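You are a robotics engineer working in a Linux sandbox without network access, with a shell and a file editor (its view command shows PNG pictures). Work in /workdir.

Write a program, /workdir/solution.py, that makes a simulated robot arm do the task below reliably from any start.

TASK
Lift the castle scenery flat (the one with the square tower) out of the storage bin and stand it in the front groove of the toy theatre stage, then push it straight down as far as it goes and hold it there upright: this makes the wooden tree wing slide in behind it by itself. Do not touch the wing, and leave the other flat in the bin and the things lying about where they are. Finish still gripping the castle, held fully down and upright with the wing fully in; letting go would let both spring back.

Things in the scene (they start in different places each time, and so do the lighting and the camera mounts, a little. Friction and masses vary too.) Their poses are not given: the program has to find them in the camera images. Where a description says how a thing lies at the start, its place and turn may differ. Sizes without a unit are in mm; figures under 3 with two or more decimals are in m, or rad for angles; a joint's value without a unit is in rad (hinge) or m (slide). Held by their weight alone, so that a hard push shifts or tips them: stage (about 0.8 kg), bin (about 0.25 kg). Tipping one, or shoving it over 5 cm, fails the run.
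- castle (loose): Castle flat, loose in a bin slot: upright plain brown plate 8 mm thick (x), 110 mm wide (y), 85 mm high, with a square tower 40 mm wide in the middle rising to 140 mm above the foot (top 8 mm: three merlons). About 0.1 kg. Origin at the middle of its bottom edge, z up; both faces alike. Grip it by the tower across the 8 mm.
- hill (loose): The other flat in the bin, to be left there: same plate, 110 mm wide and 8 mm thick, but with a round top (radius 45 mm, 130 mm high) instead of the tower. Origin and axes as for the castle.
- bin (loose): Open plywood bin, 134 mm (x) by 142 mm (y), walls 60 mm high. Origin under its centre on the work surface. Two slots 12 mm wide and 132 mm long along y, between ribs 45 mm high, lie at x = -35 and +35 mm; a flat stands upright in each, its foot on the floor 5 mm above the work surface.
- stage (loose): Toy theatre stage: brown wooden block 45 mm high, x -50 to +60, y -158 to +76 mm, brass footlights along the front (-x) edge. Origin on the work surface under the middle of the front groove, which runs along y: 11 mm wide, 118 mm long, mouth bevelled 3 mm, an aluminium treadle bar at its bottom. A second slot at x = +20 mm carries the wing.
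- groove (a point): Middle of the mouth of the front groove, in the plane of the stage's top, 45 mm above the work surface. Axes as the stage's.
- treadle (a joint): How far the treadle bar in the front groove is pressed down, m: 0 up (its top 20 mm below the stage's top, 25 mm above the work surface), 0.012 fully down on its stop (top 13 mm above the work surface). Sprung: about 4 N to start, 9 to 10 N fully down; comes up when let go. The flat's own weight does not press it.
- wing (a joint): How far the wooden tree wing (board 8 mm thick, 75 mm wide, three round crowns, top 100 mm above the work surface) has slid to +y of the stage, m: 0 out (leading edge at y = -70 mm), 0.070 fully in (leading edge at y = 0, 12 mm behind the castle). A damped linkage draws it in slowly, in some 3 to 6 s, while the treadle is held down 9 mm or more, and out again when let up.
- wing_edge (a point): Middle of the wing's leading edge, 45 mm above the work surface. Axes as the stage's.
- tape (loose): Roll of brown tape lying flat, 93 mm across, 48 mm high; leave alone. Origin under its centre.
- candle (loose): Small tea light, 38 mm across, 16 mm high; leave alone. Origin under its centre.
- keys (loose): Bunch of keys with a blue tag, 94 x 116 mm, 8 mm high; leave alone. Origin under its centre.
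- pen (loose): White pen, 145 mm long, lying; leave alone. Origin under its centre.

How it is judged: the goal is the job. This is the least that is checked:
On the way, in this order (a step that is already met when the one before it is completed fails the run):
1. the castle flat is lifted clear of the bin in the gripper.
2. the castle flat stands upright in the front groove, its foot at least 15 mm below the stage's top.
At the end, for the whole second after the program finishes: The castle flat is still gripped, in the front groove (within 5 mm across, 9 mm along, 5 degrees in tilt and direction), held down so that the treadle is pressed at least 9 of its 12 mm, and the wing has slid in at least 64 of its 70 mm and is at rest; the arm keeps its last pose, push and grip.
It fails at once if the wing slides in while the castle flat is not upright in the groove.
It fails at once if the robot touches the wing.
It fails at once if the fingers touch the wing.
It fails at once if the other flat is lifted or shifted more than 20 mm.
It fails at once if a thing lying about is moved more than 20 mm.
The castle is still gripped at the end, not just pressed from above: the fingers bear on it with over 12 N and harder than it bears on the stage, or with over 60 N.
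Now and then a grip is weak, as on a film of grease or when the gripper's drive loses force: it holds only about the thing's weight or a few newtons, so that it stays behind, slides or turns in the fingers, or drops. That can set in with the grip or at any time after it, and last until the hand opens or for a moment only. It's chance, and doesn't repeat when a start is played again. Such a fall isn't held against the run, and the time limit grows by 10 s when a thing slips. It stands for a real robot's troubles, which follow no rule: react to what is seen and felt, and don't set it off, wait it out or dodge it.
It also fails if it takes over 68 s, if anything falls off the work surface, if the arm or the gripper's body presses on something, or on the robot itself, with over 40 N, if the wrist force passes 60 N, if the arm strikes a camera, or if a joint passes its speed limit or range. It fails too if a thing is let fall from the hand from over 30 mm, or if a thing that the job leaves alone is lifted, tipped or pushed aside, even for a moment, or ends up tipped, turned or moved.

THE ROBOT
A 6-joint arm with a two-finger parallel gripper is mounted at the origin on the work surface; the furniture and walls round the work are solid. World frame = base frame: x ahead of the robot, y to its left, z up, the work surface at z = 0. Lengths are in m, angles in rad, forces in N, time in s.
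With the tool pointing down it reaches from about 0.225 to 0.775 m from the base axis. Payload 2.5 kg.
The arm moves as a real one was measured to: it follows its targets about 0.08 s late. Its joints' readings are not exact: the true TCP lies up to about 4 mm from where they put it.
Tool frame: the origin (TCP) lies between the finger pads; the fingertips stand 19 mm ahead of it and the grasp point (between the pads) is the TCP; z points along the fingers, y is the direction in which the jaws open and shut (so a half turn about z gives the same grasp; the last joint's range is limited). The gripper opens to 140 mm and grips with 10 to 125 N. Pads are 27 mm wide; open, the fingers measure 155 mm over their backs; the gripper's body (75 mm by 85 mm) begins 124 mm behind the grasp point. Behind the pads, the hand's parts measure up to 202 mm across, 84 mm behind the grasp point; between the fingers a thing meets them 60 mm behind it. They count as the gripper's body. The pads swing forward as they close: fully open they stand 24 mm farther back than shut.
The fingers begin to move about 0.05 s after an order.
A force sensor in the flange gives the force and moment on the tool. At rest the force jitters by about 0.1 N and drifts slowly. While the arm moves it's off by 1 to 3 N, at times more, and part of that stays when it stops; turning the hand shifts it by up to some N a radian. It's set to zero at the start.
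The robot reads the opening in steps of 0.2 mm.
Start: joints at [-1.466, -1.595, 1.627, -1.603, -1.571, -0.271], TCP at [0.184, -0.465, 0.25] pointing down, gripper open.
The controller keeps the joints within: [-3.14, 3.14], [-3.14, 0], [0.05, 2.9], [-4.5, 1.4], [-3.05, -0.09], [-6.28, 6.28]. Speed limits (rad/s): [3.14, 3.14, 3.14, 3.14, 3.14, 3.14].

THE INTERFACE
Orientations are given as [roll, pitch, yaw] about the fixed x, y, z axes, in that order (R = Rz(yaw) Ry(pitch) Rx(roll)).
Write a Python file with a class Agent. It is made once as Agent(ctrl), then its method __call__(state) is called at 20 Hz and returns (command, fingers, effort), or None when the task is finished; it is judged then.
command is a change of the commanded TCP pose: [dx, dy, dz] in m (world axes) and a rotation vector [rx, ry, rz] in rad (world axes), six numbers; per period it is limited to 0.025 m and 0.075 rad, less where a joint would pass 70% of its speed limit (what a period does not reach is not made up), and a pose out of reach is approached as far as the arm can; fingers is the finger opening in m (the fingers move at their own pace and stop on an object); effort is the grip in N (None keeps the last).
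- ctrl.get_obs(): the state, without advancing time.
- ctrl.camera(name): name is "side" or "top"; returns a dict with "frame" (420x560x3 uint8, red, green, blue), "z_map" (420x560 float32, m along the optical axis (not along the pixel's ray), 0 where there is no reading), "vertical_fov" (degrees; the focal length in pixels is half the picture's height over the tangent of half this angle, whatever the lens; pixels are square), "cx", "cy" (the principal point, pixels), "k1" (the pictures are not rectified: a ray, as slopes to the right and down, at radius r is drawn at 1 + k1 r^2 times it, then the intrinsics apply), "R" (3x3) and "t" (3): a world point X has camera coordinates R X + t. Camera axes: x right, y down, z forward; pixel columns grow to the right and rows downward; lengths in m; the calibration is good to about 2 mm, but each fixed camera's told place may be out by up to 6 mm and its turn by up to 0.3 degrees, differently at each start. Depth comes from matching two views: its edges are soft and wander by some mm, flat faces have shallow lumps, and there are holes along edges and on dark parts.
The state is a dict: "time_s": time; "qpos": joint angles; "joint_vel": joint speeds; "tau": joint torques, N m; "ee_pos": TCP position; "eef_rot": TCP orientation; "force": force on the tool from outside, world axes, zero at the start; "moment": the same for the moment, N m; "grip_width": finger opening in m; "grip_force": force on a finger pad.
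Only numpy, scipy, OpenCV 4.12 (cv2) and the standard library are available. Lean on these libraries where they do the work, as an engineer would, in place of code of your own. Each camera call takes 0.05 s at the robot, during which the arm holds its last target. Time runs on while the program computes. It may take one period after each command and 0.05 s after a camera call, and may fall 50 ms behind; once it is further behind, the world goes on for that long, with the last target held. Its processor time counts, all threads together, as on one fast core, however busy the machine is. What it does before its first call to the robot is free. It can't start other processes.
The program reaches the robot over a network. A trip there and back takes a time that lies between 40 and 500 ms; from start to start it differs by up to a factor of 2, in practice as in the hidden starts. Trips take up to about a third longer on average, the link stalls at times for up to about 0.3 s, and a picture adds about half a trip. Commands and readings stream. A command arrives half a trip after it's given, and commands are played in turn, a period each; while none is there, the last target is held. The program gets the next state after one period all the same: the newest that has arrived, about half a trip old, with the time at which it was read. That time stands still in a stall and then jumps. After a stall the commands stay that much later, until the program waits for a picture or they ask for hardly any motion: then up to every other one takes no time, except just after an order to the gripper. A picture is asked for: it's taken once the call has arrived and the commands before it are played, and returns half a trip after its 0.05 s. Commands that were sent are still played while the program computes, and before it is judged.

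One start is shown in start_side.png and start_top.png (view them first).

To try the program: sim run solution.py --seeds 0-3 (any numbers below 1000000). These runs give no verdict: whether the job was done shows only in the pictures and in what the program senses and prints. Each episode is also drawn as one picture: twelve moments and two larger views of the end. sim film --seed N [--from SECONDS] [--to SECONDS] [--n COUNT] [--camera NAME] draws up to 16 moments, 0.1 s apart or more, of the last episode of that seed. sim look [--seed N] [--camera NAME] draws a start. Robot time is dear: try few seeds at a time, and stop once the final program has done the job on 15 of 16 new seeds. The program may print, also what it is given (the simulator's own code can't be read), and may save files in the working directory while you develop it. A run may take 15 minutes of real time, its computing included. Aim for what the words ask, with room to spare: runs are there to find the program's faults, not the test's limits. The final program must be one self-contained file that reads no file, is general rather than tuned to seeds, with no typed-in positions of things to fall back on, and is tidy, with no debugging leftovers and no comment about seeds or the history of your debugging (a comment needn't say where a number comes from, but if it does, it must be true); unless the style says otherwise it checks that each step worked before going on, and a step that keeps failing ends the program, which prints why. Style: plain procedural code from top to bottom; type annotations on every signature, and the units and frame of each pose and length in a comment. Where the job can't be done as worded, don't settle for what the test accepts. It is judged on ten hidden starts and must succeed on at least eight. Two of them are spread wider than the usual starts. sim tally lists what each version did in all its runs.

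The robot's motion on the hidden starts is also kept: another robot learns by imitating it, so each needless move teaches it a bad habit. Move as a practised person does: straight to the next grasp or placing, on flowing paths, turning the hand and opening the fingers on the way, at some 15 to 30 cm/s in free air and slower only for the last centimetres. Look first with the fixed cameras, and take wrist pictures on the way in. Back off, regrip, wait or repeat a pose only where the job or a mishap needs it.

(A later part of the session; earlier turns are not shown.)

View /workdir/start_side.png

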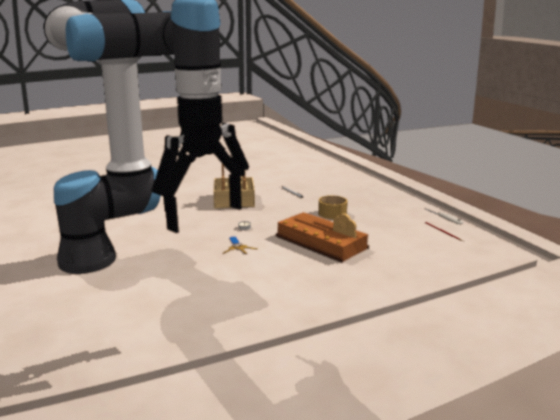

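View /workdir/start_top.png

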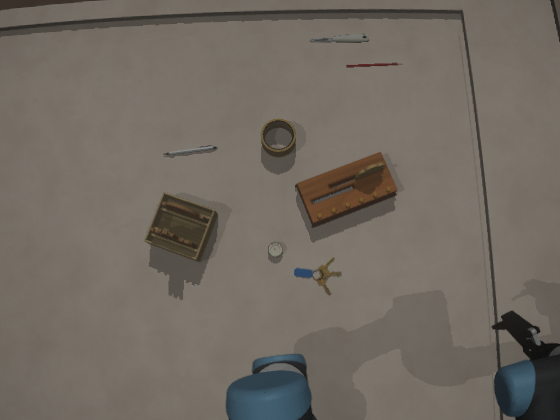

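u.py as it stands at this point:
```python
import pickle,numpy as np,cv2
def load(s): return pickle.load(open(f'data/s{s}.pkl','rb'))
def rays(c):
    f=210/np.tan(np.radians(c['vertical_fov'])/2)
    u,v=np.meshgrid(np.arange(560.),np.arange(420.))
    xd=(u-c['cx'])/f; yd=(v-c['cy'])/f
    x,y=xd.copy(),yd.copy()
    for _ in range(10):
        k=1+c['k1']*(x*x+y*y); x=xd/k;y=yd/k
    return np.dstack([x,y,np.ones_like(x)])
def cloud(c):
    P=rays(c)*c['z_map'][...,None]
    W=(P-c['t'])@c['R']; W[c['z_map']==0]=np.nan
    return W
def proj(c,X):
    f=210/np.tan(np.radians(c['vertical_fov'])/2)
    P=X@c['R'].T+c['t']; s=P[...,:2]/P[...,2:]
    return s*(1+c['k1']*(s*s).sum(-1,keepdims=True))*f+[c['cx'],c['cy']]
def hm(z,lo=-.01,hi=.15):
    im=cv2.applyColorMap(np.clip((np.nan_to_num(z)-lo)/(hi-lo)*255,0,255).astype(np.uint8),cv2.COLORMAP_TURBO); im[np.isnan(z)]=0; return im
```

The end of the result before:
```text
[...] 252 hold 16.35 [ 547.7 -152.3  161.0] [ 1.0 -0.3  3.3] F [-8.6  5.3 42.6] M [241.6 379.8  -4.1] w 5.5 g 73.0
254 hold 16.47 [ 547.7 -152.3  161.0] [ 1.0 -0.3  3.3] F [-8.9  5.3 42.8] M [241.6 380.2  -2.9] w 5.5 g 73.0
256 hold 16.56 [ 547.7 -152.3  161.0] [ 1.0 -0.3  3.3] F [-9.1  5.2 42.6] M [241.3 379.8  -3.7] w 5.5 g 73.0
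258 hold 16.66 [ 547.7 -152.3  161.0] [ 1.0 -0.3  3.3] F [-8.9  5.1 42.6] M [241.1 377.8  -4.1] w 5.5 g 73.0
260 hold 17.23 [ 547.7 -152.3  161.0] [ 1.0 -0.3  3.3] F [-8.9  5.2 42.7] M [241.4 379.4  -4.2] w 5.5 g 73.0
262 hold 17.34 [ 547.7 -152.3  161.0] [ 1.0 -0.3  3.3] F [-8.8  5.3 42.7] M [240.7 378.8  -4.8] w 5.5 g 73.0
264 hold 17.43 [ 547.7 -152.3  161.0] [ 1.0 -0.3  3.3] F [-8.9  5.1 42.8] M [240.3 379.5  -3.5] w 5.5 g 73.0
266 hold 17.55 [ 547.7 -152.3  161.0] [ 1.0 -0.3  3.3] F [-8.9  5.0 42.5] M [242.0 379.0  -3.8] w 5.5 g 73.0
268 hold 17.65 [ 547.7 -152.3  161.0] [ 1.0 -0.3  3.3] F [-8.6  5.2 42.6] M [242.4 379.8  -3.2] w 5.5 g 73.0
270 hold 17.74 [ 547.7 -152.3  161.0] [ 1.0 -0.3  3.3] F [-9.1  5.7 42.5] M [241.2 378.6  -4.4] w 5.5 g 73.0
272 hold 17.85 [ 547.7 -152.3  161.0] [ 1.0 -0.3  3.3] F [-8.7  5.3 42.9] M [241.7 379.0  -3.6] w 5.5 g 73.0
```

```bash
cd /workdir; cat > pv.py <<'E'
from u import *
import sys
L,P=pickle.load(open(sys.argv[1],'rb'));rows=[]
for cam,g in(('top',1.7),('side',1)):
    r=[]
    for n in('hover','grip','over','hold4'):
        c=P[n][cam];u,v=proj(c,P[n]['T'][:3,3]-[0,0,.04]).astype(int)
        r.append(cv2.resize(np.clip(c['frame'][v-60:v+60,u-60:u+60,::-1]*g,0,255).astype(np.uint8),(480,480),interpolation=cv2.INTER_CUBIC))
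    rows.append(np.hstack(r))
cv2.imwrite('a.png',np.vstack(rows))
E
python3 pv.py data/p3.pkl; sim tally
```

View /workdir/a.png

View /workdir/pics/film_15_3.png

```text
version 1, cap.py: 14 runs, on seeds 0-11; peak wrist force 0 N, highest fall 0 mm, largest shift of a thing to be left alone 0 mm
version 2, probe.py: 1 runs, on seeds 3; peak wrist force 45 N, highest fall 0 mm, largest shift of a thing to be left alone 1 mm
The program as it stands hasn't run.
```

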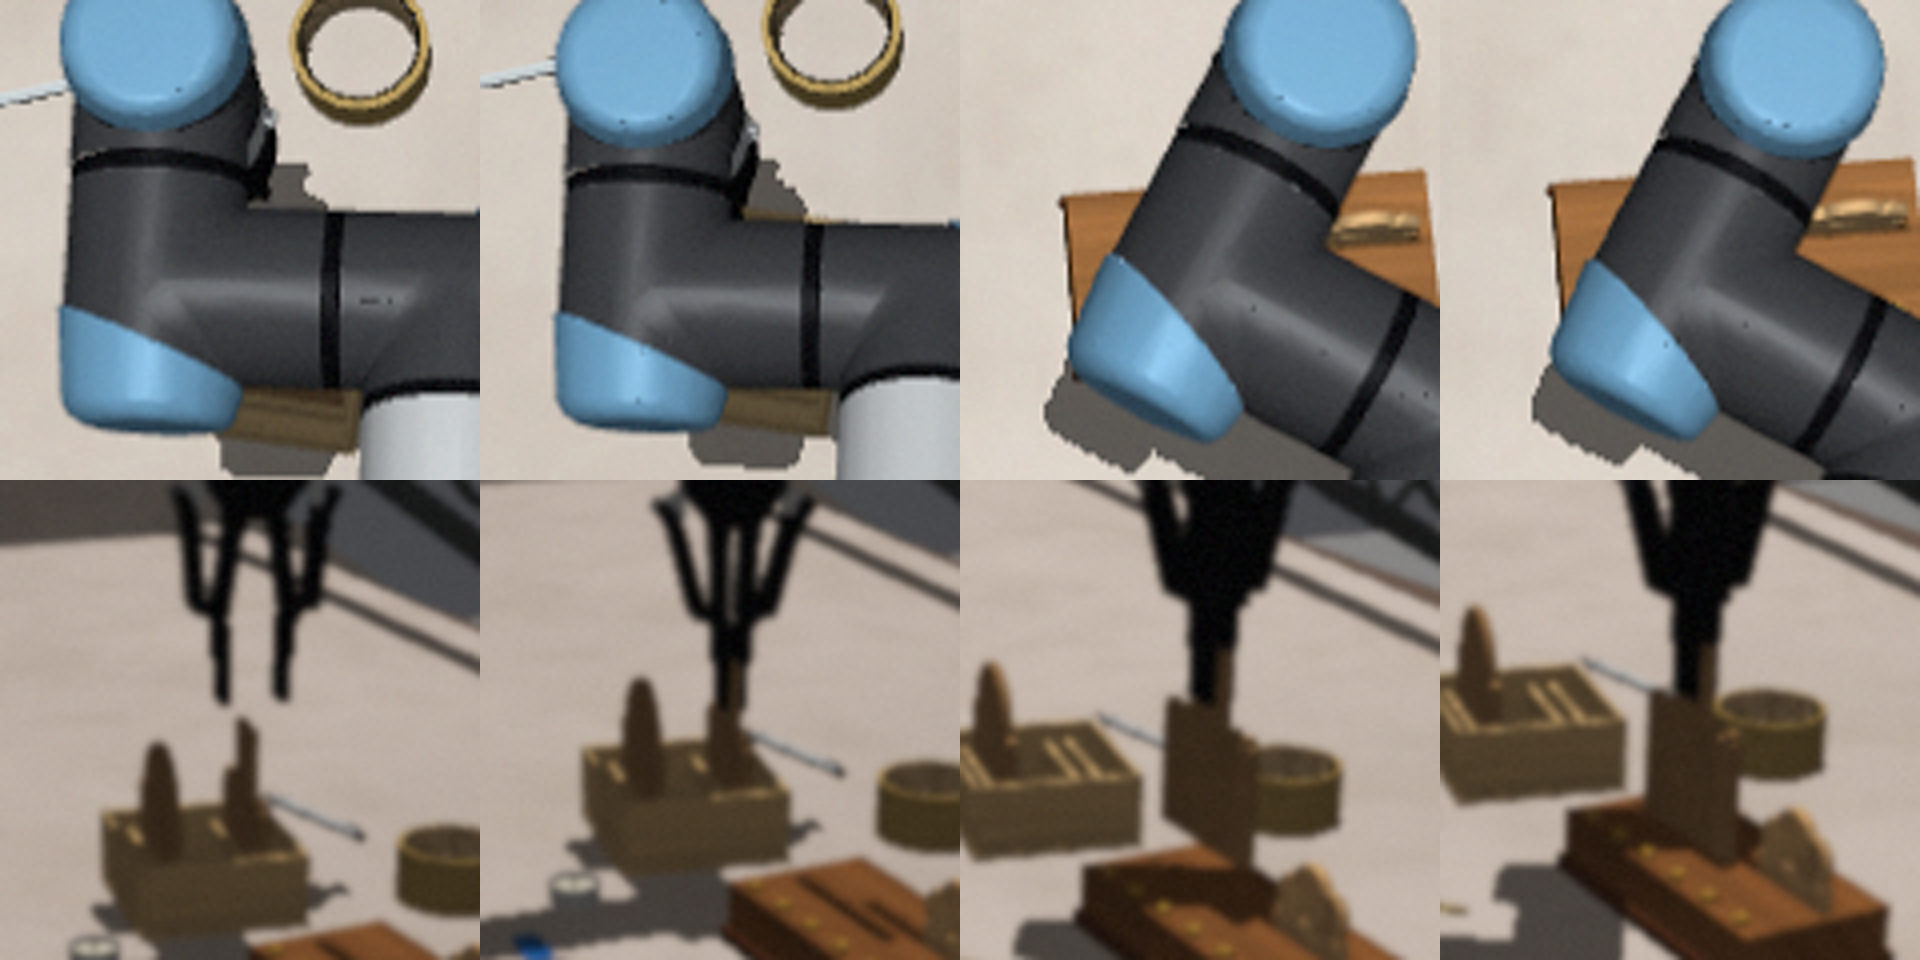

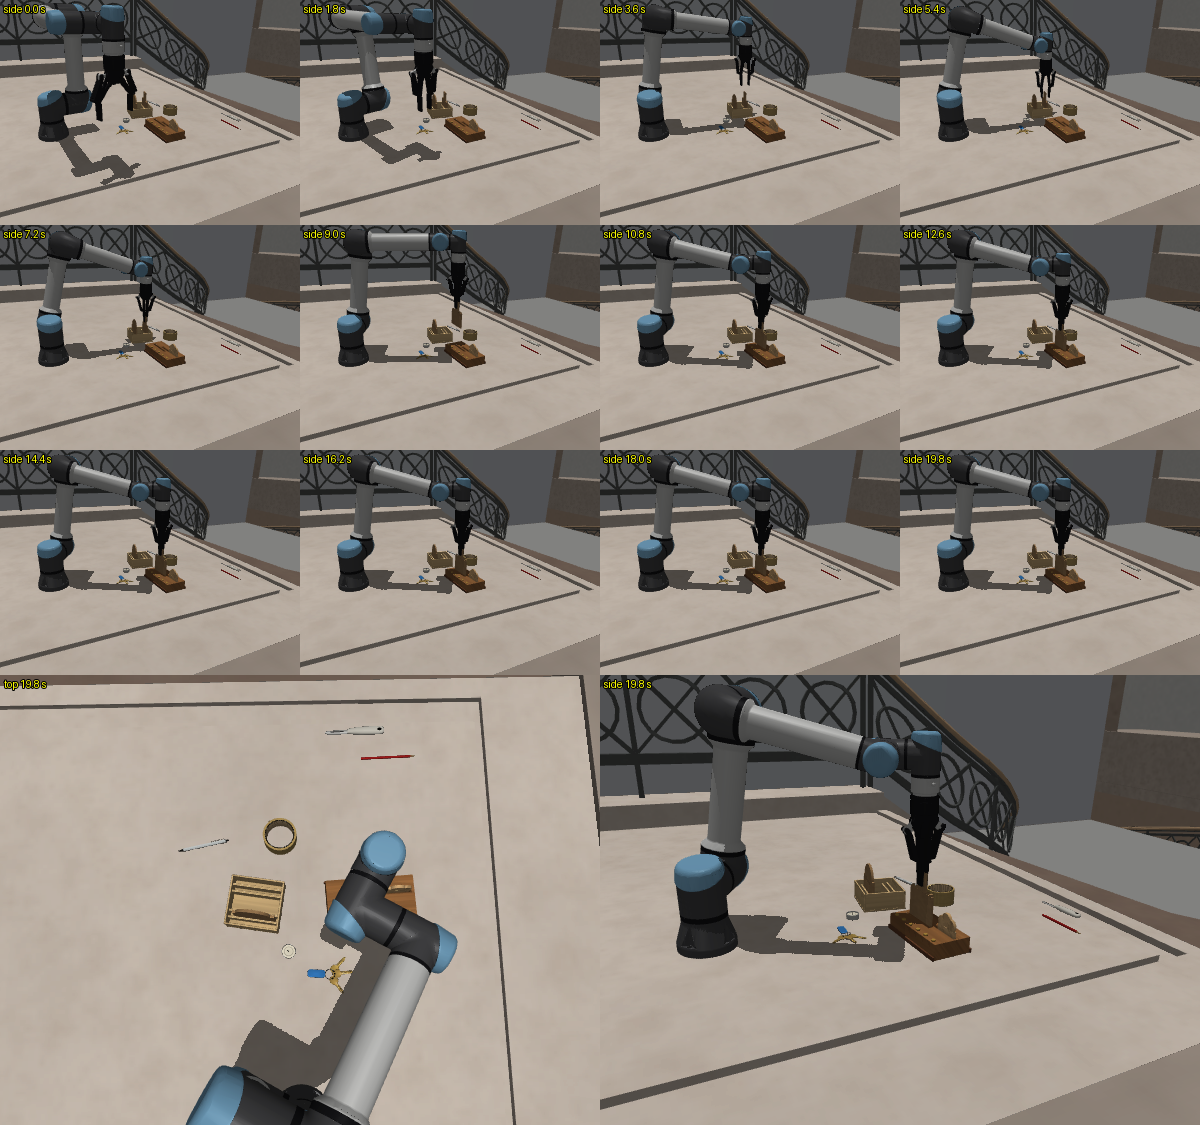

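```bash
cd /workdir; cat > solution.py <<'E'
"""Stand the castle flat in the toy theatre's front groove and hold it down until the wing is in.

The top camera finds the bin, the flats and the stage. The side camera then compares the hand with
the bin, and the held castle with the stage, which cancels the cameras' and the arm's own errors.
The last centimetres are done by feel.

Units are m, rad, N and s; only the shapes of the models are written in mm. A pose is a 4x4 matrix
that maps an object's frame into the world (base) frame, unless its comment names another frame.
"""
from dataclasses import dataclass
from typing import Any, Callable, Generator, NamedTuple, Optional, Sequence

import cv2
import numpy as np
from scipy.spatial.distance import cdist
from scipy.spatial.transform import Rotation

cv2.setNumThreads(1)

Array = np.ndarray
Motion = Generator[Array, None, Any]  # yields one commanded tool pose (world) per period

MM = 0.001              # m
PERIOD = 0.05           # s
TRIES = 4               # of any one step

# Heights above the work surface, m (world z).
BIN_FLOOR = 0.005
BIN_RIM = 0.060
HILL_TOP = 0.135
STAGE_TOP = 0.045
BEVEL_END = 0.042
TREADLE_UP = 0.025
TREADLE_DOWN = 0.013
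WING_TOP = 0.100
FOOT_AT_LOOK = 0.080    # the castle's foot, for the picture over the stage
LOWEST_TCP = 0.127      # over the stage: keeps the fingertips 8 mm above the wing

SLOT_X = 0.035          # m, bin frame: either slot's distance from the middle
WING_TRAVEL = 0.070     # m, along the stage's y
GRIP_HEIGHT = 0.120     # m, castle frame: the TCP above the foot
LOOK_HEIGHT = 0.058     # m, world z: the TCP above the grasp, for the picture over the bin
OPEN_WIDE = 0.046       # m between the pads, coming down over the tower
OPEN_NARROW = 0.020     # m between the pads, still fencing in the standing castle
EMPTY_WIDTH = 0.003     # m between the pads: less means nothing is held
GRIP_FORCE = 70.0       # N
HOLD_FORCE = 19.0       # N downward: the treadle's 10 N, and the rest on its stop
FAST = 0.29             # m/s in free air
NEAR = 0.15             # m/s going straight up or down
TURN_RATE = 1.0         # rad/s


class StepFailed(Exception):
    """A step cannot be completed; the message says why."""


# ---------------------------------------------------------------------------------------- poses

def pose(x: float = 0, y: float = 0, z: float = 0,
         yaw: float = 0, roll: float = 0, pitch: float = 0) -> Array:
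    """Pose from a place (m) and fixed-axis angles (rad), both in the parent frame."""
    matrix = np.eye(4)
    matrix[:3, :3] = Rotation.from_euler("xyz", [roll, pitch, yaw]).as_matrix()
    matrix[:3, 3] = x, y, z
    return matrix


def moved(frame: Array, by: Sequence[float]) -> Array:
    """A pose shifted by a vector (m, world)."""
    matrix = frame.copy()
    matrix[:3, 3] += by
    return matrix


def at_height(frame: Array, height: float) -> Array:
    """A pose moved straight up or down to a height (m, world z)."""
    return moved(frame, (0, 0, height - frame[2, 3]))


def transform(frame: Array, points: Array) -> Array:
    """Points (m) from a pose's own frame into its parent frame."""
    return points @ frame[:3, :3].T + frame[:3, 3]


def facing(flat: Array, like: Array) -> Array:
    """A flat's pose or its half turn about z, whichever is nearer to another pose (all world)."""
    return flat if flat[:3, 0] @ like[:3, 0] >= 0 else flat @ pose(yaw=np.pi)


def turn_between(start: Array, end: Array) -> Array:
    """Rotation vector (rad, world) from one pose to another."""
    return Rotation.from_matrix(end[:3, :3] @ start[:3, :3].T).as_rotvec()


GRASP = pose(z=GRIP_HEIGHT, yaw=-np.pi / 2, roll=np.pi)  # tool pose in the castle's frame
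HELD = np.linalg.inv(GRASP)                              # castle pose in the tool's frame


# --------------------------------------------------------------------------------------- models

class Solid(NamedTuple):
    """An outline in the y-z plane drawn out along x, in its object's frame."""
    corners: Array      # m
    faces: list         # corner indices; the two x faces come last
    normals: Array
    shades: Array       # faces with the same number are taken to have the same colour


Scene = list[tuple[Array, Solid]]  # solids with their poses (world), from far to near

PLY, FLOOR, RIB, FLAT, WOOD, PLINTH, SLOT, METAL, BRASS, TREE, PAD, IGNORED = range(12)
SHADES = 10  # per material: eight directions round the outline and the two x faces


def prism(outline: Sequence, x0: float, x1: float, material: int) -> Solid:
    """Solid from an anticlockwise (y, z) outline and an x range, all in mm, object frame."""
    points = np.array(outline, float)
    n = len(points)
    corners = np.r_[np.c_[np.full(n, x0), points], np.c_[np.full(n, x1), points]] * MM
    edges = np.roll(points, -1, axis=0) - points
    normals = np.c_[np.zeros(n), edges[:, 1], -edges[:, 0]]
    faces = [np.array([i, (i + 1) % n, (i + 1) % n + n, i + n]) for i in range(n)]
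    directions = np.round(np.arctan2(normals[:, 2], normals[:, 1]) / (np.pi / 4)).astype(int) % 8
    return Solid(corners, faces + [np.arange(n), np.arange(n, 2 * n)],
                 np.r_[normals, [[-1, 0, 0], [1, 0, 0]]],
                 1 + material * SHADES + np.r_[directions, 8, 9])


def box(x0: float, x1: float, y0: float, y1: float, z0: float, z1: float, material: int) -> Solid:
    """Box from its ranges in mm, object frame."""
    return prism([(y0, z0), (y1, z0), (y1, z1), (y0, z1)], x0, x1, material)


def mirrored(half: list) -> list:
    """Whole (y, z) outline from its +y half, mm."""
    return half + [(-y, z) for y, z in reversed(half)]


# Shapes in mm, each in its object's frame.
CASTLE = prism(mirrored([(55, 0), (55, 92), (45, 92), (45, 85), (38, 85), (38, 92), (28, 92),
                         (28, 85), (20, 85), (20, 140), (11, 140), (11, 132), (4.5, 132),
                         (4.5, 140)]), -4, 4, FLAT)
HILL = prism(mirrored([(55, 0), (55, 85)] + [(45 * np.cos(a), 85 + 45 * np.sin(a))
                                             for a in np.radians(range(0, 90, 12))]), -4, 4, FLAT)
BIN_BASE = box(-67, 67, -71, 71, 0, 5, FLOOR)
BIN_ENDS = [box(-67, 67, y, y + 5, 0, 60, PLY) for y in (-71, 66)]
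BIN_WALLS = ([box(x, x + 5, -66, 66, 0, 60, PLY) for x in (-67, 62)]
             + [box(x, x + 5, -66, 66, 5, 45, RIB) for x in (-46, -29, 24, 41)])
STAGE_BLOCK = box(-50, 60, -158, 76, 6, 45, WOOD)
STAGE_PARTS = ([box(-53, 63, -161, 79, 0, 6, PLINTH), STAGE_BLOCK,
                box(-6.5, 6.5, -60, 60, 44.9, 45, METAL), box(14, 26, -150, 5, 44.9, 45, SLOT)]
               + [box(-44, -35, y - 4.5, y + 4.5, 45, 48, BRASS) for y in range(-137, 60, 38)])
WING = prism([(y - 107.5, z) for y, z in mirrored([(37.5, 45), (37.5, 79), (33, 87), (25, 90),
                                                   (17, 90), (13, 96), (5, 100)])], 16, 24, TREE)
# The hand, in the frame of a castle that it would hold: one pad, and the links above the pads.
FINGER_PAD = box(-3.7, 3.7, -13.5, 13.5, 101.5, 165, PAD)
FINGER_LINKS = box(-65, 65, -25, 25, 162, 200, IGNORED)


def far_to_near(slabs: Scene, frame: Array, eye: Array) -> Scene:
    """Order solids that stand side by side along a pose's x axis, as seen from eye (m, world)."""
    return sorted(slabs, key=lambda slab: -abs(
        (transform(slab[0], slab[1].corners.mean(axis=0)) - eye) @ frame[:3, 0]))


def bin_scene(bin_pose: Array, flats: Scene, eye: Array) -> Scene:
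    """The bin at a pose (world) with flats in it, as seen from eye (m, world)."""
    eye_y = (eye - bin_pose[:3, 3]) @ bin_pose[:3, 1]  # m, bin frame
    in_front = [eye_y / end.corners[:, 1].mean() > 1 for end in BIN_ENDS]
    return ([(bin_pose, BIN_BASE)]
            + [(bin_pose, end) for end, front in zip(BIN_ENDS, in_front) if not front]
            + far_to_near([(bin_pose, wall) for wall in BIN_WALLS] + flats, bin_pose, eye)
            + [(bin_pose, end) for end, front in zip(BIN_ENDS, in_front) if front])


def stage_scene(stage: Array, slide: float, others: Scene, eye: Array) -> Scene:
    """The stage at a pose (world), its wing slid in (m), and other things on or over it."""
    return ([(stage, part) for part in STAGE_PARTS]
            + far_to_near([(stage @ pose(y=slide), WING)] + others, stage, eye))


def hand_scene(tool: Array, opening: float) -> Scene:
    """The two pads for a tool pose (world) and an opening (m), then the links above them."""
    frame = tool @ HELD
    return ([(frame @ pose(x=side * (opening / 2 + 0.0037)), FINGER_PAD) for side in (-1, 1)]
            + [(frame, FINGER_LINKS)])


# -------------------------------------------------------------------------------------- cameras

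class View(NamedTuple):
    """A picture with its calibration."""
    image: Array        # brightness and two colour differences
    turn: Array         # world axes to camera axes
    eye: Array          # m, world
    focal: float        # pixels
    centre: Array       # pixels
    k1: float
    softness: float     # pixels: the picture's own blur


COLOUR_MIX = np.array([[0.2, 0.2, 0.2], [1, -1, 0], [0.5, 0.5, -1]])  # plays down shadows
SOFTNESS = {"top": 0.4, "side": 0.9}  # pixels
SUBPIXELS = 4           # per pixel and direction, when drawing a model
OUTLIER = 8.0           # colour difference beyond which a pixel counts less and less
NOISE = 25.0            # colour difference; generous, as neighbouring pixels err together
CELL = 0.005            # m, the height map's grid
MAP_ORIGIN = np.array([-0.1, -0.8])  # m, world x and y of the height map's first cell
MAP_CELLS = (210, 320)  # along world x and y


def take_picture(ctrl: Any, name: str) -> tuple[View, Array]:
    """A camera's view and its depth picture (m along the optical axis)."""
    shot = ctrl.camera(name)
    focal = shot["frame"].shape[0] / 2 / np.tan(np.radians(shot["vertical_fov"]) / 2)
    return View(cv2.transform(shot["frame"].astype(np.float32), COLOUR_MIX), shot["R"],
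                -shot["R"].T @ shot["t"], focal, np.array([shot["cx"], shot["cy"]]),
                shot["k1"], SOFTNESS[name]), shot["z_map"]


def project(view: View, points: Array) -> Array:
    """Pixels (column, row) of points (m, world)."""
    local = (points - view.eye) @ view.turn.T
    slopes = local[:, :2] / local[:, 2:]
    return slopes * (1 + view.k1 * (slopes ** 2).sum(1, keepdims=True)) * view.focal + view.centre


def blur(image: Array, sigma: float) -> Array:
    """Gaussian blur; sigma in pixels."""
    return cv2.GaussianBlur(image, (0, 0), sigma)


def levelled(view: View, depth: Array) -> tuple[View, Array]:
    """The view corrected so that the work surface lies at z = 0, and its points (m, world)."""
    rows, columns = np.nonzero(depth)
    lens = np.array([[view.focal, 0, view.centre[0]], [0, view.focal, view.centre[1]], [0, 0, 1]])
    slopes = cv2.undistortPoints(np.c_[columns, rows].astype(np.float32)[:, None], lens,
                                 np.array([view.k1, 0, 0, 0]))[:, 0]
    rays = (np.c_[slopes, np.ones(len(rows))] * depth[rows, columns, None]) @ view.turn  # m, world
    sample = rays[::13] + view.eye
    sample = sample[np.hypot(sample[:, 0], sample[:, 1]) < 0.85]
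    terms = np.c_[sample[:, :2], np.ones(len(sample))]
    plane = np.zeros(3)  # z = plane . (x, y, 1), m, world
    for band in (0.02, 0.008, 0.008):  # m
        close = np.abs(terms @ plane - sample[:, 2]) < band
        plane = np.linalg.lstsq(terms[close], sample[close, 2], rcond=None)[0]
    tilt = Rotation.from_rotvec([-plane[1], plane[0], 0]).as_matrix()
    eye = view.eye - [0, 0, plane @ [*view.eye[:2], 1]]
    return view._replace(turn=view.turn @ tilt.T, eye=eye), rays @ tilt.T + eye


def height_map(points: Array) -> Array:
    """Heights (m) of the low points (m, world) on a grid: columns along x, rows along y."""
    cells = np.round((points[:, :2] - MAP_ORIGIN) / CELL).astype(int)
    keep = (np.abs(points[:, 2] - 0.07) < 0.1) & ((cells >= 0) & (cells < MAP_CELLS)).all(axis=1)
    index = cells[keep] @ [1, MAP_CELLS[0]]
    total, count = (blur(np.bincount(index, weights, np.prod(MAP_CELLS))
                         .reshape(MAP_CELLS[::-1]).astype(np.float32), 1)
                    for weights in (points[keep, 2], None))
    return total / (count + 0.02)


def locate(heights: Array, scene: Scene, yaws: Array, name: str) -> Array:
    """Rough x, y (m) and yaw (rad), world, of a scene given at the origin."""
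    solids = sorted((transform(frame, solid.corners) for frame, solid in scene),
                    key=lambda corners: corners[:, 2].max())
    radius = int(np.linalg.norm(np.vstack(solids)[:, :2], axis=1).max() / CELL) + 5  # cells
    matches = []
    for yaw in yaws:
        template = np.zeros((2 * radius + 1, 2 * radius + 1), np.float32)
        turned = pose(yaw=yaw)
        for corners in solids:
            outline = np.round((transform(turned, corners)[:, :2] / CELL + radius) * 16)
            seen_height = min(corners[:, 2].max(), 0.11)  # m: depth rounds off thin tops
            cv2.fillConvexPoly(template, cv2.convexHull(outline.astype(np.int32)), seen_height,
                               shift=4)
        x, y, w, h = cv2.boundingRect(cv2.dilate(np.uint8(template > 0), np.ones((7, 7))))
        template = blur(template, 1.2)[y:y + h, x:x + w]
        misfit, _, corner, _ = cv2.minMaxLoc(cv2.matchTemplate(heights, template, cv2.TM_SQDIFF))
        place = MAP_ORIGIN + (np.array(corner) + radius - [x, y]) * CELL
        matches.append((misfit / (template ** 2).sum(), *place, yaw))
    misfit, *found = min(matches)
    if misfit > 0.5:
        raise StepFailed(f"the top camera does not show the {name}")
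    return np.array(found)


# -------------------------------------------------------------------------------- model fitting

Window = tuple[int, int, int, int]  # pixels: first column, first row, width, height
Model = Callable[[Array], tuple[Scene, Array]]  # unknowns -> scene and picture shift (pixels)


class Comparison(NamedTuple):
    """How a drawn model differs from a window of the picture."""
    misfit: float
    residuals: Array    # per pixel and colour
    weights: Array      # per pixel
    colours: Array      # per shade; a fourth channel marks the background
    background: Array


def window_round(view: View, scene: Scene, shift: Array) -> Window:
    """The part of the picture that holds a scene, shifted by some pixels."""
    pixels = shift + np.vstack([project(view, transform(frame, solid.corners))
                                for frame, solid in scene if solid.shades[0] <= IGNORED * SHADES])
    low = np.maximum(pixels.min(axis=0) - 12, 0).astype(int)
    high = np.minimum(pixels.max(axis=0) + 12, view.image.shape[1::-1]).astype(int)
    if (high - low).min() < 24:
        raise StepFailed("the work lies outside the camera's picture")
    return (*low, *(high - low))


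def draw(view: View, window: Window, scene: Scene, shift: Array) -> Array:
    """Shade numbers of a scene in a window, finer than the picture; 0 is background."""
    canvas = np.zeros((window[3] * SUBPIXELS, window[2] * SUBPIXELS), np.uint8)
    for frame, solid in scene:
        pixels = project(view, transform(frame, solid.corners)) + shift - window[:2] + 0.5
        fine = np.round((pixels * SUBPIXELS - 0.5) * 16).astype(np.int32)
        to_eye = (view.eye - frame[:3, 3]) @ frame[:3, :3] - solid.corners[[f[0] for f in solid.faces]]
        order = np.r_[np.argsort(-np.abs(to_eye[:-2, 1])), -2, -1]
        for face in order[(to_eye * solid.normals).sum(axis=1)[order] > 0]:
            cv2.fillPoly(canvas, [fine[solid.faces[face]]], int(solid.shades[face]), shift=4)
    return canvas


def soften(view: View, fine: Array, sigma: float) -> Array:
    """A fine drawing as the camera would show it after a further blur (pixels)."""
    coarse = cv2.resize(fine, None, fx=1 / SUBPIXELS, fy=1 / SUBPIXELS, interpolation=cv2.INTER_AREA)
    return blur(coarse.astype(np.float32), np.hypot(sigma, view.softness))


def compare(view: View, window: Window, shades: Array, sigma: float) -> Comparison:
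    """Compare a drawing with the picture, both blurred; the colours are taken from the picture."""
    x, y, w, h = window
    seen = blur(view.image[y:y + h, x:x + w], sigma)
    present = np.flatnonzero(cv2.calcHist([shades], [0], None, [256], [0, 256]))
    present = present[(present > 0) & (present <= IGNORED * SHADES)]
    cover = np.dstack([soften(view, cv2.compare(shades, int(shade), cv2.CMP_EQ), sigma)
                       for shade in [0, *present]]) / 255
    empty = np.float32(cover[..., 0] > 0.97) + 1e-6
    spread = 1.8 + sigma  # pixels over which the surroundings are continued behind the model
    background = blur(seen * empty[..., None], spread) / blur(empty, spread)[..., None]
    counted = (cv2.dilate(np.uint8(empty < 1), np.ones((3, 3))) * (cover.sum(axis=2) > 0.97)).ravel()
    parts = cover[..., 1:].reshape(w * h, -1)
    wanted = (seen - background * cover[..., :1]).reshape(w * h, 3)
    weights = counted.astype(np.float32)
    for _ in range(2):
        weighted = parts.T * weights
        mean = weighted.sum(axis=0) @ wanted / (weighted.sum(axis=0) @ parts.sum(axis=1))
        found = np.linalg.solve(weighted @ parts + 0.3 * np.eye(len(present)),
                                weighted @ wanted + 0.3 * mean).astype(np.float32)
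        residuals = wanted - parts @ found
        errors = (residuals ** 2).sum(axis=1) / OUTLIER ** 2
        weights = counted / (1 + errors)
    colours = np.zeros((256, 1, 4), np.float32)
    colours[1:, 0, :3], colours[present, 0, :3], colours[0, 0, 3] = mean, found, 1
    return Comparison(float(counted @ np.log1p(errors)), residuals, weights, colours, background)


def colour_in(view: View, shades: Array, match: Comparison, sigma: float) -> Array:
    """The pixels that a drawing predicts, in the colours of an earlier comparison."""
    image = soften(view, cv2.LUT(cv2.merge([shades] * 4), match.colours), sigma)
    return (image[..., :3] + image[..., 3:] * match.background).ravel()


def fit(view: View, model: Model, unknowns: Sequence[tuple[float, float, float]],
        blurs: Sequence[float], start: Optional[Array] = None) -> Array:
    """Fit a model to the picture by Gauss-Newton steps, from coarse to fine blurs (pixels).

    Each unknown is given as (expected value, spread, step for derivatives), in its own unit.
    """
    expected, spreads, steps = np.array(unknowns, float).T
    values = expected.copy() if start is None else start.copy()
    for sigma in blurs:
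        window = window_round(view, *model(values))
        slopes = None
        for _ in range(3):
            match = compare(view, window, draw(view, window, *model(values)), sigma)
            if slopes is None:
                slopes = np.array([
                    colour_in(view, draw(view, window, *model(values + step)), match, sigma)
                    - colour_in(view, draw(view, window, *model(values - step)), match, sigma)
                    for step in np.diag(steps)]) / (2 * steps[:, None])
            weighted = slopes * np.repeat(match.weights, 3) / NOISE ** 2
            values += np.linalg.solve(
                weighted @ slopes.T + np.diag(spreads ** -2),
                weighted @ match.residuals.ravel() + (expected - values) / spreads ** 2)
    return values


def misfits(view: View, candidates: Sequence[tuple[Scene, Array]], sigma: float = 0.7) -> Array:
    """How badly each scene, with its shift (pixels), explains the picture."""
    window = window_round(view, [part for scene, _ in candidates for part in scene], candidates[0][1])
    return np.array([compare(view, window, draw(view, window, *candidate), sigma).misfit
                     for candidate in candidates])


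# ------------------------------------------------------------------------------ finding things

@dataclass
class Layout:
    """Where things are, in the world as the levelled top camera shows it."""
    stage: Array        # pose
    bin: Array          # pose
    castle: Array       # pose, standing in the bin
    hill: Array         # pose
    lead: float         # how much worse the pictures fit with the two flats exchanged
    hand_error: Array   # m, world: where the hand is seen, less where the robot reads it
    side_shift: Array   # pixels: where the side camera shows things, less where it should


NO_SHIFT = np.zeros(2)  # pixels


def survey(ctrl: Any) -> Layout:
    """Find the stage, the bin and the two flats in one picture from the top."""
    view, depth = take_picture(ctrl, "top")
    view, points = levelled(view, depth)
    heights = height_map(points)

    def placement(rough: Array) -> list:
        """Unknowns x, y (m) and yaw (rad), world."""
        return [(rough[0], 0.02, MM), (rough[1], 0.02, MM), (rough[2], 0.2, 0.012)]

    def stage_model(v: Array) -> tuple[Scene, Array]:
        return stage_scene(pose(v[0], v[1], 0, v[2]), 0, [], view.eye), NO_SHIFT

    rough = locate(heights, stage_model(np.zeros(3))[0], np.radians(range(-180, 180, 10)), "stage")
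    x, y, yaw = fit(view, stage_model, placement(rough), (2, 1.3, 0.7))
    stage = pose(x, y, 0, yaw)

    def bin_poses(v: Array, side: int) -> tuple[Array, Array, Array]:
        """Bin, castle and hill (world) from x, y, yaw and the flats' y in the bin's frame."""
        frame = pose(v[0], v[1], 0, v[2])
        return (frame, frame @ pose(side * SLOT_X, v[3], BIN_FLOOR),
                frame @ pose(-side * SLOT_X, v[4], BIN_FLOOR))

    def bin_model(v: Array, side: int) -> tuple[Scene, Array]:
        frame, castle, hill = bin_poses(v, side)
        return bin_scene(frame, [(castle, CASTLE), (hill, HILL)], view.eye), NO_SHIFT

    rough = locate(heights, bin_model(np.zeros(5), 1)[0], np.radians(range(-90, 90, 10)), "bin")
    unknowns = placement(rough) + [(0, 0.008, MM)] * 2
    fits = {side: fit(view, lambda v: bin_model(v, side), unknowns, (2, 1.3, 0.7)) for side in (-1, 1)}
    lower, upper = misfits(view, [bin_model(v, side) for side, v in fits.items()])
    side = -1 if lower < upper else 1
    return Layout(stage, *bin_poses(fits[side], side), abs(upper - lower), np.zeros(3), np.zeros(2))


def read_tool(state: dict) -> Array:
    """The tool's pose (world) as the robot reads it."""
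    roll, pitch, yaw = state["eef_rot"]
    return pose(*state["ee_pos"], yaw, roll, pitch)


def view_unknowns(layout: Layout, across: float, up: float) -> list:
    """Unknowns of a side picture: its shift (pixels) and the hand's error, given spreads (m)."""
    return ([(shift, 5, 0.4) for shift in layout.side_shift]
            + [(error, spread, 1.2 * MM)
               for error, spread in zip(layout.hand_error, (across, across, up))])


def look_at_bin(ctrl: Any, layout: Layout, disturbed: bool) -> float:
    """Compare the open hand with the bin under it, and update the layout.

    Returns how much worse the picture fits without the castle. If the two pictures together say
    that the flats stand the other way round, they are exchanged in the layout.
    """
    view, _ = take_picture(ctrl, "side")
    state = ctrl.get_obs()
    tool = read_tool(state)

    def scene_with(v: Array, flats: Scene) -> tuple[Scene, Array]:
        return (bin_scene(layout.bin, flats, view.eye) + [(layout.stage, STAGE_COVER)]
                * int(np.linalg.norm(layout.stage[:3, 3] - view.eye) < np.linalg.norm(layout.bin[:3, 3] - view.eye))
                + hand_scene(moved(tool, v[2:5]), state["grip_width"]), v[:2])

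    def model(v: Array) -> tuple[Scene, Array]:
        """v ends with the castle's shift along its slot (m) and its lean (rad)."""
        return scene_with(v, [(layout.castle @ pose(y=v[5], pitch=v[6]), CASTLE), (layout.hill, HILL)])

    looseness = 5 if disturbed else 1
    v = fit(view, model, view_unknowns(layout, 0.004, 0.002)
            + [(0, looseness * MM, 1.2 * MM), (0, looseness * 0.005, 0.012)], (3, 1.6, 0.7))
    as_found, exchanged, without = misfits(view, [
        model(v), scene_with(v, [(layout.hill, CASTLE), (layout.castle, HILL)]),
        scene_with(v, [(layout.hill, HILL)])])
    layout.side_shift, layout.hand_error = v[:2], v[2:5]
    layout.castle = layout.castle @ pose(y=v[5])
    layout.lead += exchanged - as_found
    if layout.lead < 0:
        layout.castle, layout.hill, layout.lead = layout.hill, layout.castle, -layout.lead
    return without - as_found


STAGE_COVER = box(-53, 63, -161, 79, 0, 48, IGNORED)


def slipped(along: float, down: float, turn: float) -> Array:
    """The castle's pose in the tool's frame after slipping between the pads (m, m, rad)."""
    return HELD @ pose(y=along, z=GRIP_HEIGHT, roll=turn) @ pose(z=-GRIP_HEIGHT - down)


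def held_scene(view: View, layout: Layout, tool: Array, held: Array, slide: float) -> Scene:
    """The stage, its wing slid in (m), and the hand (pose, world) with the castle (tool frame)."""
    *pads, links = hand_scene(tool, 0.007)
    return stage_scene(layout.stage, slide, [(tool @ held, CASTLE)] + pads, view.eye) + [links]


def look_at_castle(ctrl: Any, layout: Layout) -> Array:
    """Compare the gripped castle with the stage under it, and update the layout.

    Returns the castle's pose in the tool's frame.
    """
    view, _ = take_picture(ctrl, "side")
    tool = read_tool(ctrl.get_obs())

    def model(v: Array) -> tuple[Scene, Array]:
        return held_scene(view, layout, moved(tool, v[2:5]), slipped(*v[5:]), 0), v[:2]

    unknowns = (view_unknowns(layout, 0.002, 0.001)
                + [(0, 0.002, 1.2 * MM), (0, 0.015, 1.2 * MM), (0, 0.15, 0.015)])
    v = fit(view, model, unknowns, (2, 1.2, 0.7))
    layout.side_shift, layout.hand_error = v[:2], v[2:5]
    return slipped(*v[5:])


def look_at_wing(ctrl: Any, layout: Layout, held: Array) -> float:
    """How far the wing has slid in (m), with the castle (pose in the tool's frame) held down."""
    view, _ = take_picture(ctrl, "side")
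    tool = moved(read_tool(ctrl.get_obs()), layout.hand_error)

    def model(v: Array) -> tuple[Scene, Array]:
        return held_scene(view, layout, tool, held, v[2]), v[:2]

    guesses = [np.r_[layout.side_shift, slide] for slide in np.linspace(0, WING_TRAVEL, 8)]
    u, v, slide = guesses[misfits(view, [model(guess) for guess in guesses]).argmin()]
    return fit(view, model, [(u, 1, 0.4), (v, 1, 0.4), (slide, 0.02, 2 * MM)], (1, 0.7))[2]


# --------------------------------------------------------------------------------------- moving

@dataclass
class Arm:
    """The link to the robot, its newest readings and the orders that stand."""
    ctrl: Any
    state: dict
    target: Array       # commanded tool pose, world
    opening: float      # m, commanded


def is_empty(arm: Arm) -> bool:
    """Whether the fingers have shut on nothing."""
    return arm.state["grip_width"] < EMPTY_WIDTH


def glide(arm: Arm, legs: Sequence[tuple[Array, float]], ease: float,
          stop_if: Optional[Callable[[], bool]] = None) -> Motion:
    """Pass through tool poses (world) at given speeds (m/s), rounding corners over ease (s).

    Brakes and returns False as soon as stop_if holds.
    """
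    start = arm.target
    knots = np.array([np.r_[start[:3, 3], 0, 0, 0]]
                     + [np.r_[goal[:3, 3], turn_between(start, goal)] for goal, _ in legs])
    times = np.cumsum([0] + [
        max(np.linalg.norm(step[:3]) / speed, np.linalg.norm(step[3:]) / TURN_RATE, 1e-3)
        for step, (_, speed) in zip(np.diff(knots, axis=0), legs)])
    kernel = np.hanning(round(ease / PERIOD) + 2)[1:-1]
    ticks = np.arange(2 - len(kernel), np.ceil(times[-1] / PERIOD) + len(kernel)) * PERIOD
    path = np.array([np.convolve(np.interp(ticks, times, column), kernel / kernel.sum(), "valid")
                     for column in knots.T]).T
    for point in path:
        goal = pose(*point[:3])
        goal[:3, :3] = Rotation.from_rotvec(point[3:]).as_matrix() @ start[:3, :3]
        if stop_if is not None and stop_if():
            step = goal[:3, 3] - arm.target[:3, 3]  # m, world
            for share in (0.7, 0.4, 0.15):
                yield moved(arm.target, share * step)
            return False
        yield goal
    return True


def wait(arm: Arm, seconds: float, until: Callable[[], bool]) -> Motion:
    """Hold still until a condition is met; returns False if it is not within the time."""
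    for _ in range(round(seconds / PERIOD)):
        if until():
            return True
        yield arm.target
    return until()


def close_hand(arm: Arm) -> Motion:
    """Shut the fingers; returns whether they bear firmly on something as thick as a flat."""
    arm.opening = 0.0
    firm = yield from wait(arm, 1.5, lambda: is_empty(arm) or (
        arm.state["grip_width"] < 0.011 and arm.state["grip_force"] > 0.8 * GRIP_FORCE))
    return firm and not is_empty(arm)


def open_hand(arm: Arm, opening: float) -> Motion:
    """Open the fingers to a width (m) and wait until they are clear of the castle."""
    arm.opening = opening
    if not (yield from wait(arm, 2.0, lambda: arm.state["grip_width"] > 0.014)):
        raise StepFailed("the fingers do not open")


def tool_for(layout: Layout, castle: Array, held: Array = HELD) -> Array:
    """Tool command (world) that goes with a castle pose (world) and its pose in the tool's frame."""
    return moved(castle @ np.linalg.inv(held), -layout.hand_error)


# ------------------------------------------------------------------------------------ the steps

def grasp(arm: Arm, layout: Layout, disturbed: bool) -> Motion:
    """Come down over the castle in the bin and grip its tower; returns whether the grip is firm."""
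    def grasp_pose() -> Array:
        return tool_for(layout, facing(layout.castle, arm.target @ HELD))

    arm.opening = OPEN_WIDE
    for _ in range(TRIES):
        over = moved(grasp_pose(), (0, 0, LOOK_HEIGHT))
        distance = np.linalg.norm(over[:2, 3] - arm.target[:2, 3])  # m, world x-y
        arch = moved(over, (0, 0, min(0.03, distance / 4)))
        yield from glide(arm, [(arch, FAST), (over, NEAR)], 0.6)
        evidence = look_at_bin(arm.ctrl, layout, disturbed)
        if np.linalg.norm(grasp_pose()[:2, 3] - over[:2, 3]) < 0.025:
            break
    else:
        raise StepFailed("the pictures disagree on which flat is the castle")
    if evidence < 20:
        raise StepFailed("the castle is not standing in its slot")
    goal = grasp_pose()
    yield from glide(arm, [(moved(goal, (0, 0, 0.03)), NEAR), (goal, 0.1)], 0.35)
    return (yield from close_hand(arm))


def carry_height(layout: Layout, start: Array, end: Array) -> float:
    """Height (m, world z) at which the castle's foot clears all between two of its poses (world)."""
    line = np.linspace([0, -1, 0], [0, 1, 0], 23)
    swept = np.vstack([(1 - share) * transform(start, 0.055 * line) + share * transform(end, 0.055 * line)
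                       for share in np.linspace(0, 1, 60)])  # m, world
    obstacles = [(transform(layout.hill, 0.055 * line), 0.035, HILL_TOP),
                 (transform(layout.stage @ pose(0.02, -0.1075), 0.0375 * line), 0.022, WING_TOP)]
    return max([BIN_RIM + 0.04] + [top + 0.025 for points, gap, top in obstacles
                                   if cdist(swept[:, :2], points[:, :2]).min() < gap])


def carry(arm: Arm, layout: Layout) -> Motion:
    """Lift the castle out and bring it over the groove; returns whether it is still in the hand."""
    start = moved(arm.target, layout.hand_error) @ HELD  # the castle's pose, world
    end = at_height(facing(layout.stage, start), FOOT_AT_LOOK)
    height = carry_height(layout, start, end)
    legs = [(at_height(start, height), NEAR), (at_height(end, height), FAST), (end, NEAR)]
    return (yield from glide(arm, [(tool_for(layout, castle), speed) for castle, speed in legs],
                             0.5, lambda: is_empty(arm)))


def fetch(arm: Arm, layout: Layout) -> Motion:
    """Get the castle from the bin to above the groove, gripping again if it stays behind."""
    for attempt in range(TRIES):
        if (yield from grasp(arm, layout, attempt > 0)) and (yield from carry(arm, layout)):
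            return
        print("The grip did not hold; gripping again.")
        yield from open_hand(arm, OPEN_WIDE)
    raise StepFailed("the castle keeps slipping out of the fingers")


def yielding(force: Array) -> Array:
    """Sideways step (m, world x-y) that gives way to a force on the tool (N, world)."""
    size = np.linalg.norm(force[:2])
    return force[:2] / max(size, 1e-6) * np.clip(size - 1.5, 0, 8) * 0.025 * MM


def push_down(arm: Arm, foot_drop: float, rest: Array) -> Motion:
    """Feel the castle down through the groove's mouth until the treadle is on its stop.

    foot_drop (m) is the foot's depth under the TCP as read; rest (N, world) is the force read in
    free air. Readings come late and contact is stiff, so the command is never allowed more than
    2 mm past the place where something hard may be met. Returns "down", "blocked" or "slipped".
    """
    step = 0.0  # m downward per period
    stuck = 0
    while stuck < 30:
        if is_empty(arm):
            return "slipped"
        force = arm.state["force"] - rest  # N, world
        foot = arm.state["ee_pos"][2] - foot_drop  # m, world z
        ordered = arm.target[2, 3] - foot_drop  # m, world z
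        inside = foot < BEVEL_END - MM
        if inside and force[2] > HOLD_FORCE - 5 and foot < TREADLE_UP + 0.012:
            return "down"
        if arm.state["ee_pos"][2] < LOWEST_TCP + MM:
            return "slipped"
        free = foot - (TREADLE_DOWN if inside else STAGE_TOP) - 2 * MM  # m of sure free travel
        if inside:
            free = min(free, (8 - force[2]) * 2 * MM, 0.009)  # the spring tells how near the stop is
        lowest = max(foot - max(free, 0) - 2 * MM, LOWEST_TCP - foot_drop)  # m, world z
        if not inside and force[2] > 6:
            step = (10 - force[2]) * 0.008 * MM
        else:
            step = min(step + 1.2 * MM, NEAR * PERIOD, 0.5 * (ordered - lowest))
            if foot - ordered < 2.5 * MM and force[2] > 6:
                step = max(step, 0.1 * MM)
        stuck = stuck + 1 if force[2] > (HOLD_FORCE - 5 if inside else 5) else 0
        yield moved(arm.target, (*yielding(force), -step))
    return "blocked"


def hold_down(arm: Arm, layout: Layout, held: Array, rest: Array) -> Motion:
    """Keep the treadle on its stop until the wing is seen to rest fully in; returns whether it does.

    held is the castle's pose in the tool's frame; rest (N, world) is the force read in free air.
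    """
    began = arm.state["time_s"]
    before = 0.0  # m: the wing's slide in the previous picture
    periods = 50
    while arm.state["time_s"] < began + 10:
        for _ in range(periods):
            force = arm.state["force"] - rest  # N, world
            if force[2] < 9 or is_empty(arm):
                return False
            excess = force[2] - np.clip(force[2], HOLD_FORCE - 2, HOLD_FORCE + 4)  # N
            yield moved(arm.target, (*yielding(force) / 2, excess * 0.006 * MM))
        slide = look_at_wing(arm.ctrl, layout, held)
        yield arm.target
        if (slide > WING_TRAVEL - 0.008 and abs(slide - before) < MM
                and arm.state["force"][2] - rest[2] > HOLD_FORCE - 6):
            return True
        before, periods = slide, 6
    return False


def regrip(arm: Arm, layout: Layout, rest: Array) -> Motion:
    """Ease the load off the standing castle and take it afresh at the proper height."""
    yield from glide(arm, [(moved(arm.target, (0, 0, 0.016)), 0.02)], 0.2,
                     lambda: arm.state["force"][2] - rest[2] < 4.5)
    yield from open_hand(arm, OPEN_NARROW)
    standing = at_height(facing(layout.stage, arm.target @ HELD), TREADLE_UP)
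    yield from glide(arm, [(tool_for(layout, standing), 0.08)], 0.25)
    if not (yield from close_hand(arm)):
        raise StepFailed("the castle is not standing in the groove to be gripped again")


def set_and_hold(arm: Arm, layout: Layout) -> Motion:
    """Stand the castle in the groove, push it down and hold it until the wing is in."""
    in_groove = False
    for _ in range(TRIES):
        if not in_groove:
            held = look_at_castle(arm.ctrl, layout)
            rest = arm.ctrl.get_obs()["force"]  # N, world
            groove = facing(layout.stage, arm.target @ HELD)
            goal = tool_for(layout, at_height(groove, STAGE_TOP + 0.008), held)
            yield from glide(arm, [(goal, 0.1)], 0.25)
        foot_drop = -(arm.target @ held)[2, 3] + arm.target[2, 3] - layout.hand_error[2]  # m
        outcome = yield from push_down(arm, foot_drop, rest)
        if outcome == "down" and (yield from hold_down(arm, layout, held, rest)):
            return
        in_groove = outcome != "blocked"
        if in_groove:
            print("The castle did not stay down; gripping again.")
            yield from regrip(arm, layout, rest)
            held = HELD
        else:
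            print("The castle missed the groove; looking again.")
            yield from glide(arm, [(tool_for(layout, at_height(groove, FOOT_AT_LOOK), held), 0.1)], 0.3)
    raise StepFailed("the castle cannot be held down in the groove")


def job(arm: Arm) -> Motion:
    """The whole task."""
    try:
        layout = survey(arm.ctrl)
        yield from fetch(arm, layout)
        yield from set_and_hold(arm, layout)
        print("Done: the castle is held down and the wing is in.")
    except StepFailed as reason:
        print(f"Stopped: {reason}.")


class Agent:
    """Turns the job's tool poses into the robot's commands."""

    def __init__(self, ctrl: Any) -> None:
        state = ctrl.get_obs()
        self.arm = Arm(ctrl, state, read_tool(state), state["grip_width"])
        self.poses = job(self.arm)

    def __call__(self, state: dict) -> Optional[tuple[Array, float, float]]:
        self.arm.state = state
        goal = next(self.poses, None)  # tool pose, world
        if goal is None:
            return None
        command = np.r_[goal[:3, 3] - self.arm.target[:3, 3], turn_between(self.arm.target, goal)]
        self.arm.target = goal
        return command, self.arm.opening, GRIP_FORCE
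E
cat > tail.py <<'E'


# ---- development logging
import pickle as _pk, time as _tm, os as _os, copy as _cp
np.set_printoptions(precision=1,suppress=True,linewidth=200,floatmode='fixed')
_L=[];_P=[];_tag=['']
class _C:
    def __init__(s,c): s.c=c
    def get_obs(s): return s.c.get_obs()
    def camera(s,n):
        d=s.c.camera(n);_P[-1].update(shot=d if n=='top' else {**d,'z_map':None},st=s.c.get_obs(),cam=n);return d
def _wl(name):
    f=globals()[name]
    def g(c,*a):
        _P.append(dict(fn=name,args=_cp.deepcopy([vars(x) if isinstance(x,Layout) else x for x in a])));t=_tm.process_time();r=f(c,*a);dt=_tm.process_time()-t
        l=r if name=='survey' else a[0]
        if name=='survey': o='bin %s %.0f stage %s %.0f'%(l.bin[:2,3]*1e3,np.degrees(np.arctan2(l.bin[1,0],l.bin[0,0])),l.stage[:2,3]*1e3,np.degrees(np.arctan2(l.stage[1,0],l.stage[0,0])))
        elif name=='look_at_castle':
            D=GRASP@r;o='foot %s roll %.1f'%(D[1:3,3]*1e3,np.degrees(np.arctan2(D[2,1],D[2,2])))
        elif name=='look_at_wing': print('%.2f wing %.1f'%(_P[-1]['st']['time_s'],r*1e3));return r
        else: o=r
        print('%.2f'%_P[-1]['st']['time_s'],name,o,'lead %.0f'%l.lead,'err',l.hand_error*1e3,'shift',l.side_shift,'cpu %.2f'%dt);return r
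    globals()[name]=g
for _n in list(globals()):
    if _n=='survey' or _n.startswith('look_at_'): _wl(_n)
def _wm(name):
    f=globals()[name]
    def g(*a):
        old=_tag[0];_tag[0]=name;n=len(_L);r=yield from f(*a);_tag[0]=old
        if len(_L)>n:
            F=np.array([x[1]['force'] for x in _L[n:]]);s=a[0].state
            print('%.2f'%s['time_s'],name,r,'Fmax',np.abs(F).max(0),'F',s['force'],'M',s['moment']*100,'z %.1f w %.1f g %.0f gmin %.0f'%(s['ee_pos'][2]*1e3,s['grip_width']*1e3,s['grip_force'],min(x[1]['grip_force'] for x in _L[n:])))
        return r
    globals()[name]=g
for _n in ('grasp','carry','push_down','hold_down','regrip'): _wm(_n)
_A=Agent
class Agent(_A):
    def __init__(s,c): super().__init__(_C(c))
    def __call__(s,st):
        r=super().__call__(st);_L.append((_tag[0],st,s.arm.target,s.arm.opening))
        if r is not None: r=_hook(s,st,r)
        if r is None:
            n='/workdir/data/r%d_%d.pkl'%(_tm.time()%1e5,_os.getpid());_pk.dump((_L,_P),open(n,'wb'));print('LOG',n)
        return r
def _hook(s,st,r): return r
E
cat > go.sh <<'E'
#!/bin/bash
# usage: go.sh seeds [hookfile]
cat solution.py tail.py $2 > dev.py
sim run dev.py --seeds $1 | tee out.txt | grep -v 'LOG\|drawn'
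awk '/^seed [0-9]+:/{s=$2;sub(":","",s)} /LOG/{system("mv "$2" data/run"s".pkl")}' out.txt
grep drawn out.txt | awk '{printf "%s ", $NF}'; echo
E
chmod +x go.sh
cat > off.py <<'E'
import solution as S,pickle,numpy as np,time,cv2,copy
np.set_printoptions(precision=1,suppress=True,linewidth=200,floatmode='fixed')
class C:
    def __init__(s,shots,st): s.s=shots;s.st=st
    def camera(s,n): return s.s[n] if n in s.s else s.s
    def get_obs(s): return s.st
E
cat > t3.py <<'E'
from off import *
for s in range(12):
    d=pickle.load(open(f'data/s{s}.pkl','rb'));t=time.process_time();l=S.survey(C(d,d['st']));print(s,l.stage[:2,3]*1e3,l.bin[:2,3]*1e3,(np.linalg.inv(l.bin)@l.castle)[:2,3]*1e3,'%.0f %.2f'%(l.lead,time.process_time()-t))
L,P=pickle.load(open('data/p3.pkl','rb'))
l=S.survey(C(P['start'],None));t=time.process_time()
print(S.look_at_bin(C(P['hover'],P['hover']['st']),l,False),l.lead,l.hand_error*1e3,l.side_shift,time.process_time()-t);t=time.process_time()
h=S.look_at_castle(C(P['over'],P['over']['st']),l);print((S.GRASP@h)[:3]*1e3,l.hand_error*1e3,l.side_shift,time.process_time()-t);t=time.process_time()
print(S.look_at_wing(C(P['hold4'],P['hold4']['st']),l,h),time.process_time()-t)
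E
OPENBLAS_NUM_THREADS=1 python3 t3.py
```

```text
0 [ 527.3 -219.4] [582.6 185.8] [35.0 -4.6] 440 0.45
1 [631.9 -99.7] [496.8  80.5] [-35.0  -6.1] 254 0.43
2 [ 620.9 -164.2] [564.1 297.0] [35.0  1.2] 257 0.42
3 [ 548.0 -152.4] [544.7 116.2] [35.0  0.7] 314 0.40
4 [702.5 -76.5] [532.8 109.8] [-35.0  -0.0] 338 0.42
5 [ 647.4 -181.9] [391.4 263.2] [35.0  5.2] 220 0.40
6 [631.8 -89.7] [669.0 101.4] [35.0  5.1] 369 0.36
7 [ 621.3 -218.7] [523.6 177.6] [-35.0  -1.0] 320 0.42
8 [ 442.6 -153.5] [621.6 263.7] [35.0 -3.6] 535 0.49
9 [ 598.3 -143.9] [551.7 333.9] [35.0  3.4] 739 0.51
10 [659.2 -85.5] [567.5 229.8] [-35.0   5.4] 365 0.50
11 [500.1 -72.8] [418.4 327.7] [-35.0   0.3] 210 0.51
37.6937255859375 654.0692749023438 [0.8 3.1 4.7] [1.0 2.4] 0.15280846699999984
[[1000.0    0.0   -0.0   -0.0]
 [   0.0  999.7   25.2   -7.3]
 [   0.0  -25.2  999.7   -3.1]] [2.9 2.9 4.6] [0.9 2.3] 0.2569158180000004
0.002925451229063752 0.24656596000000075
```

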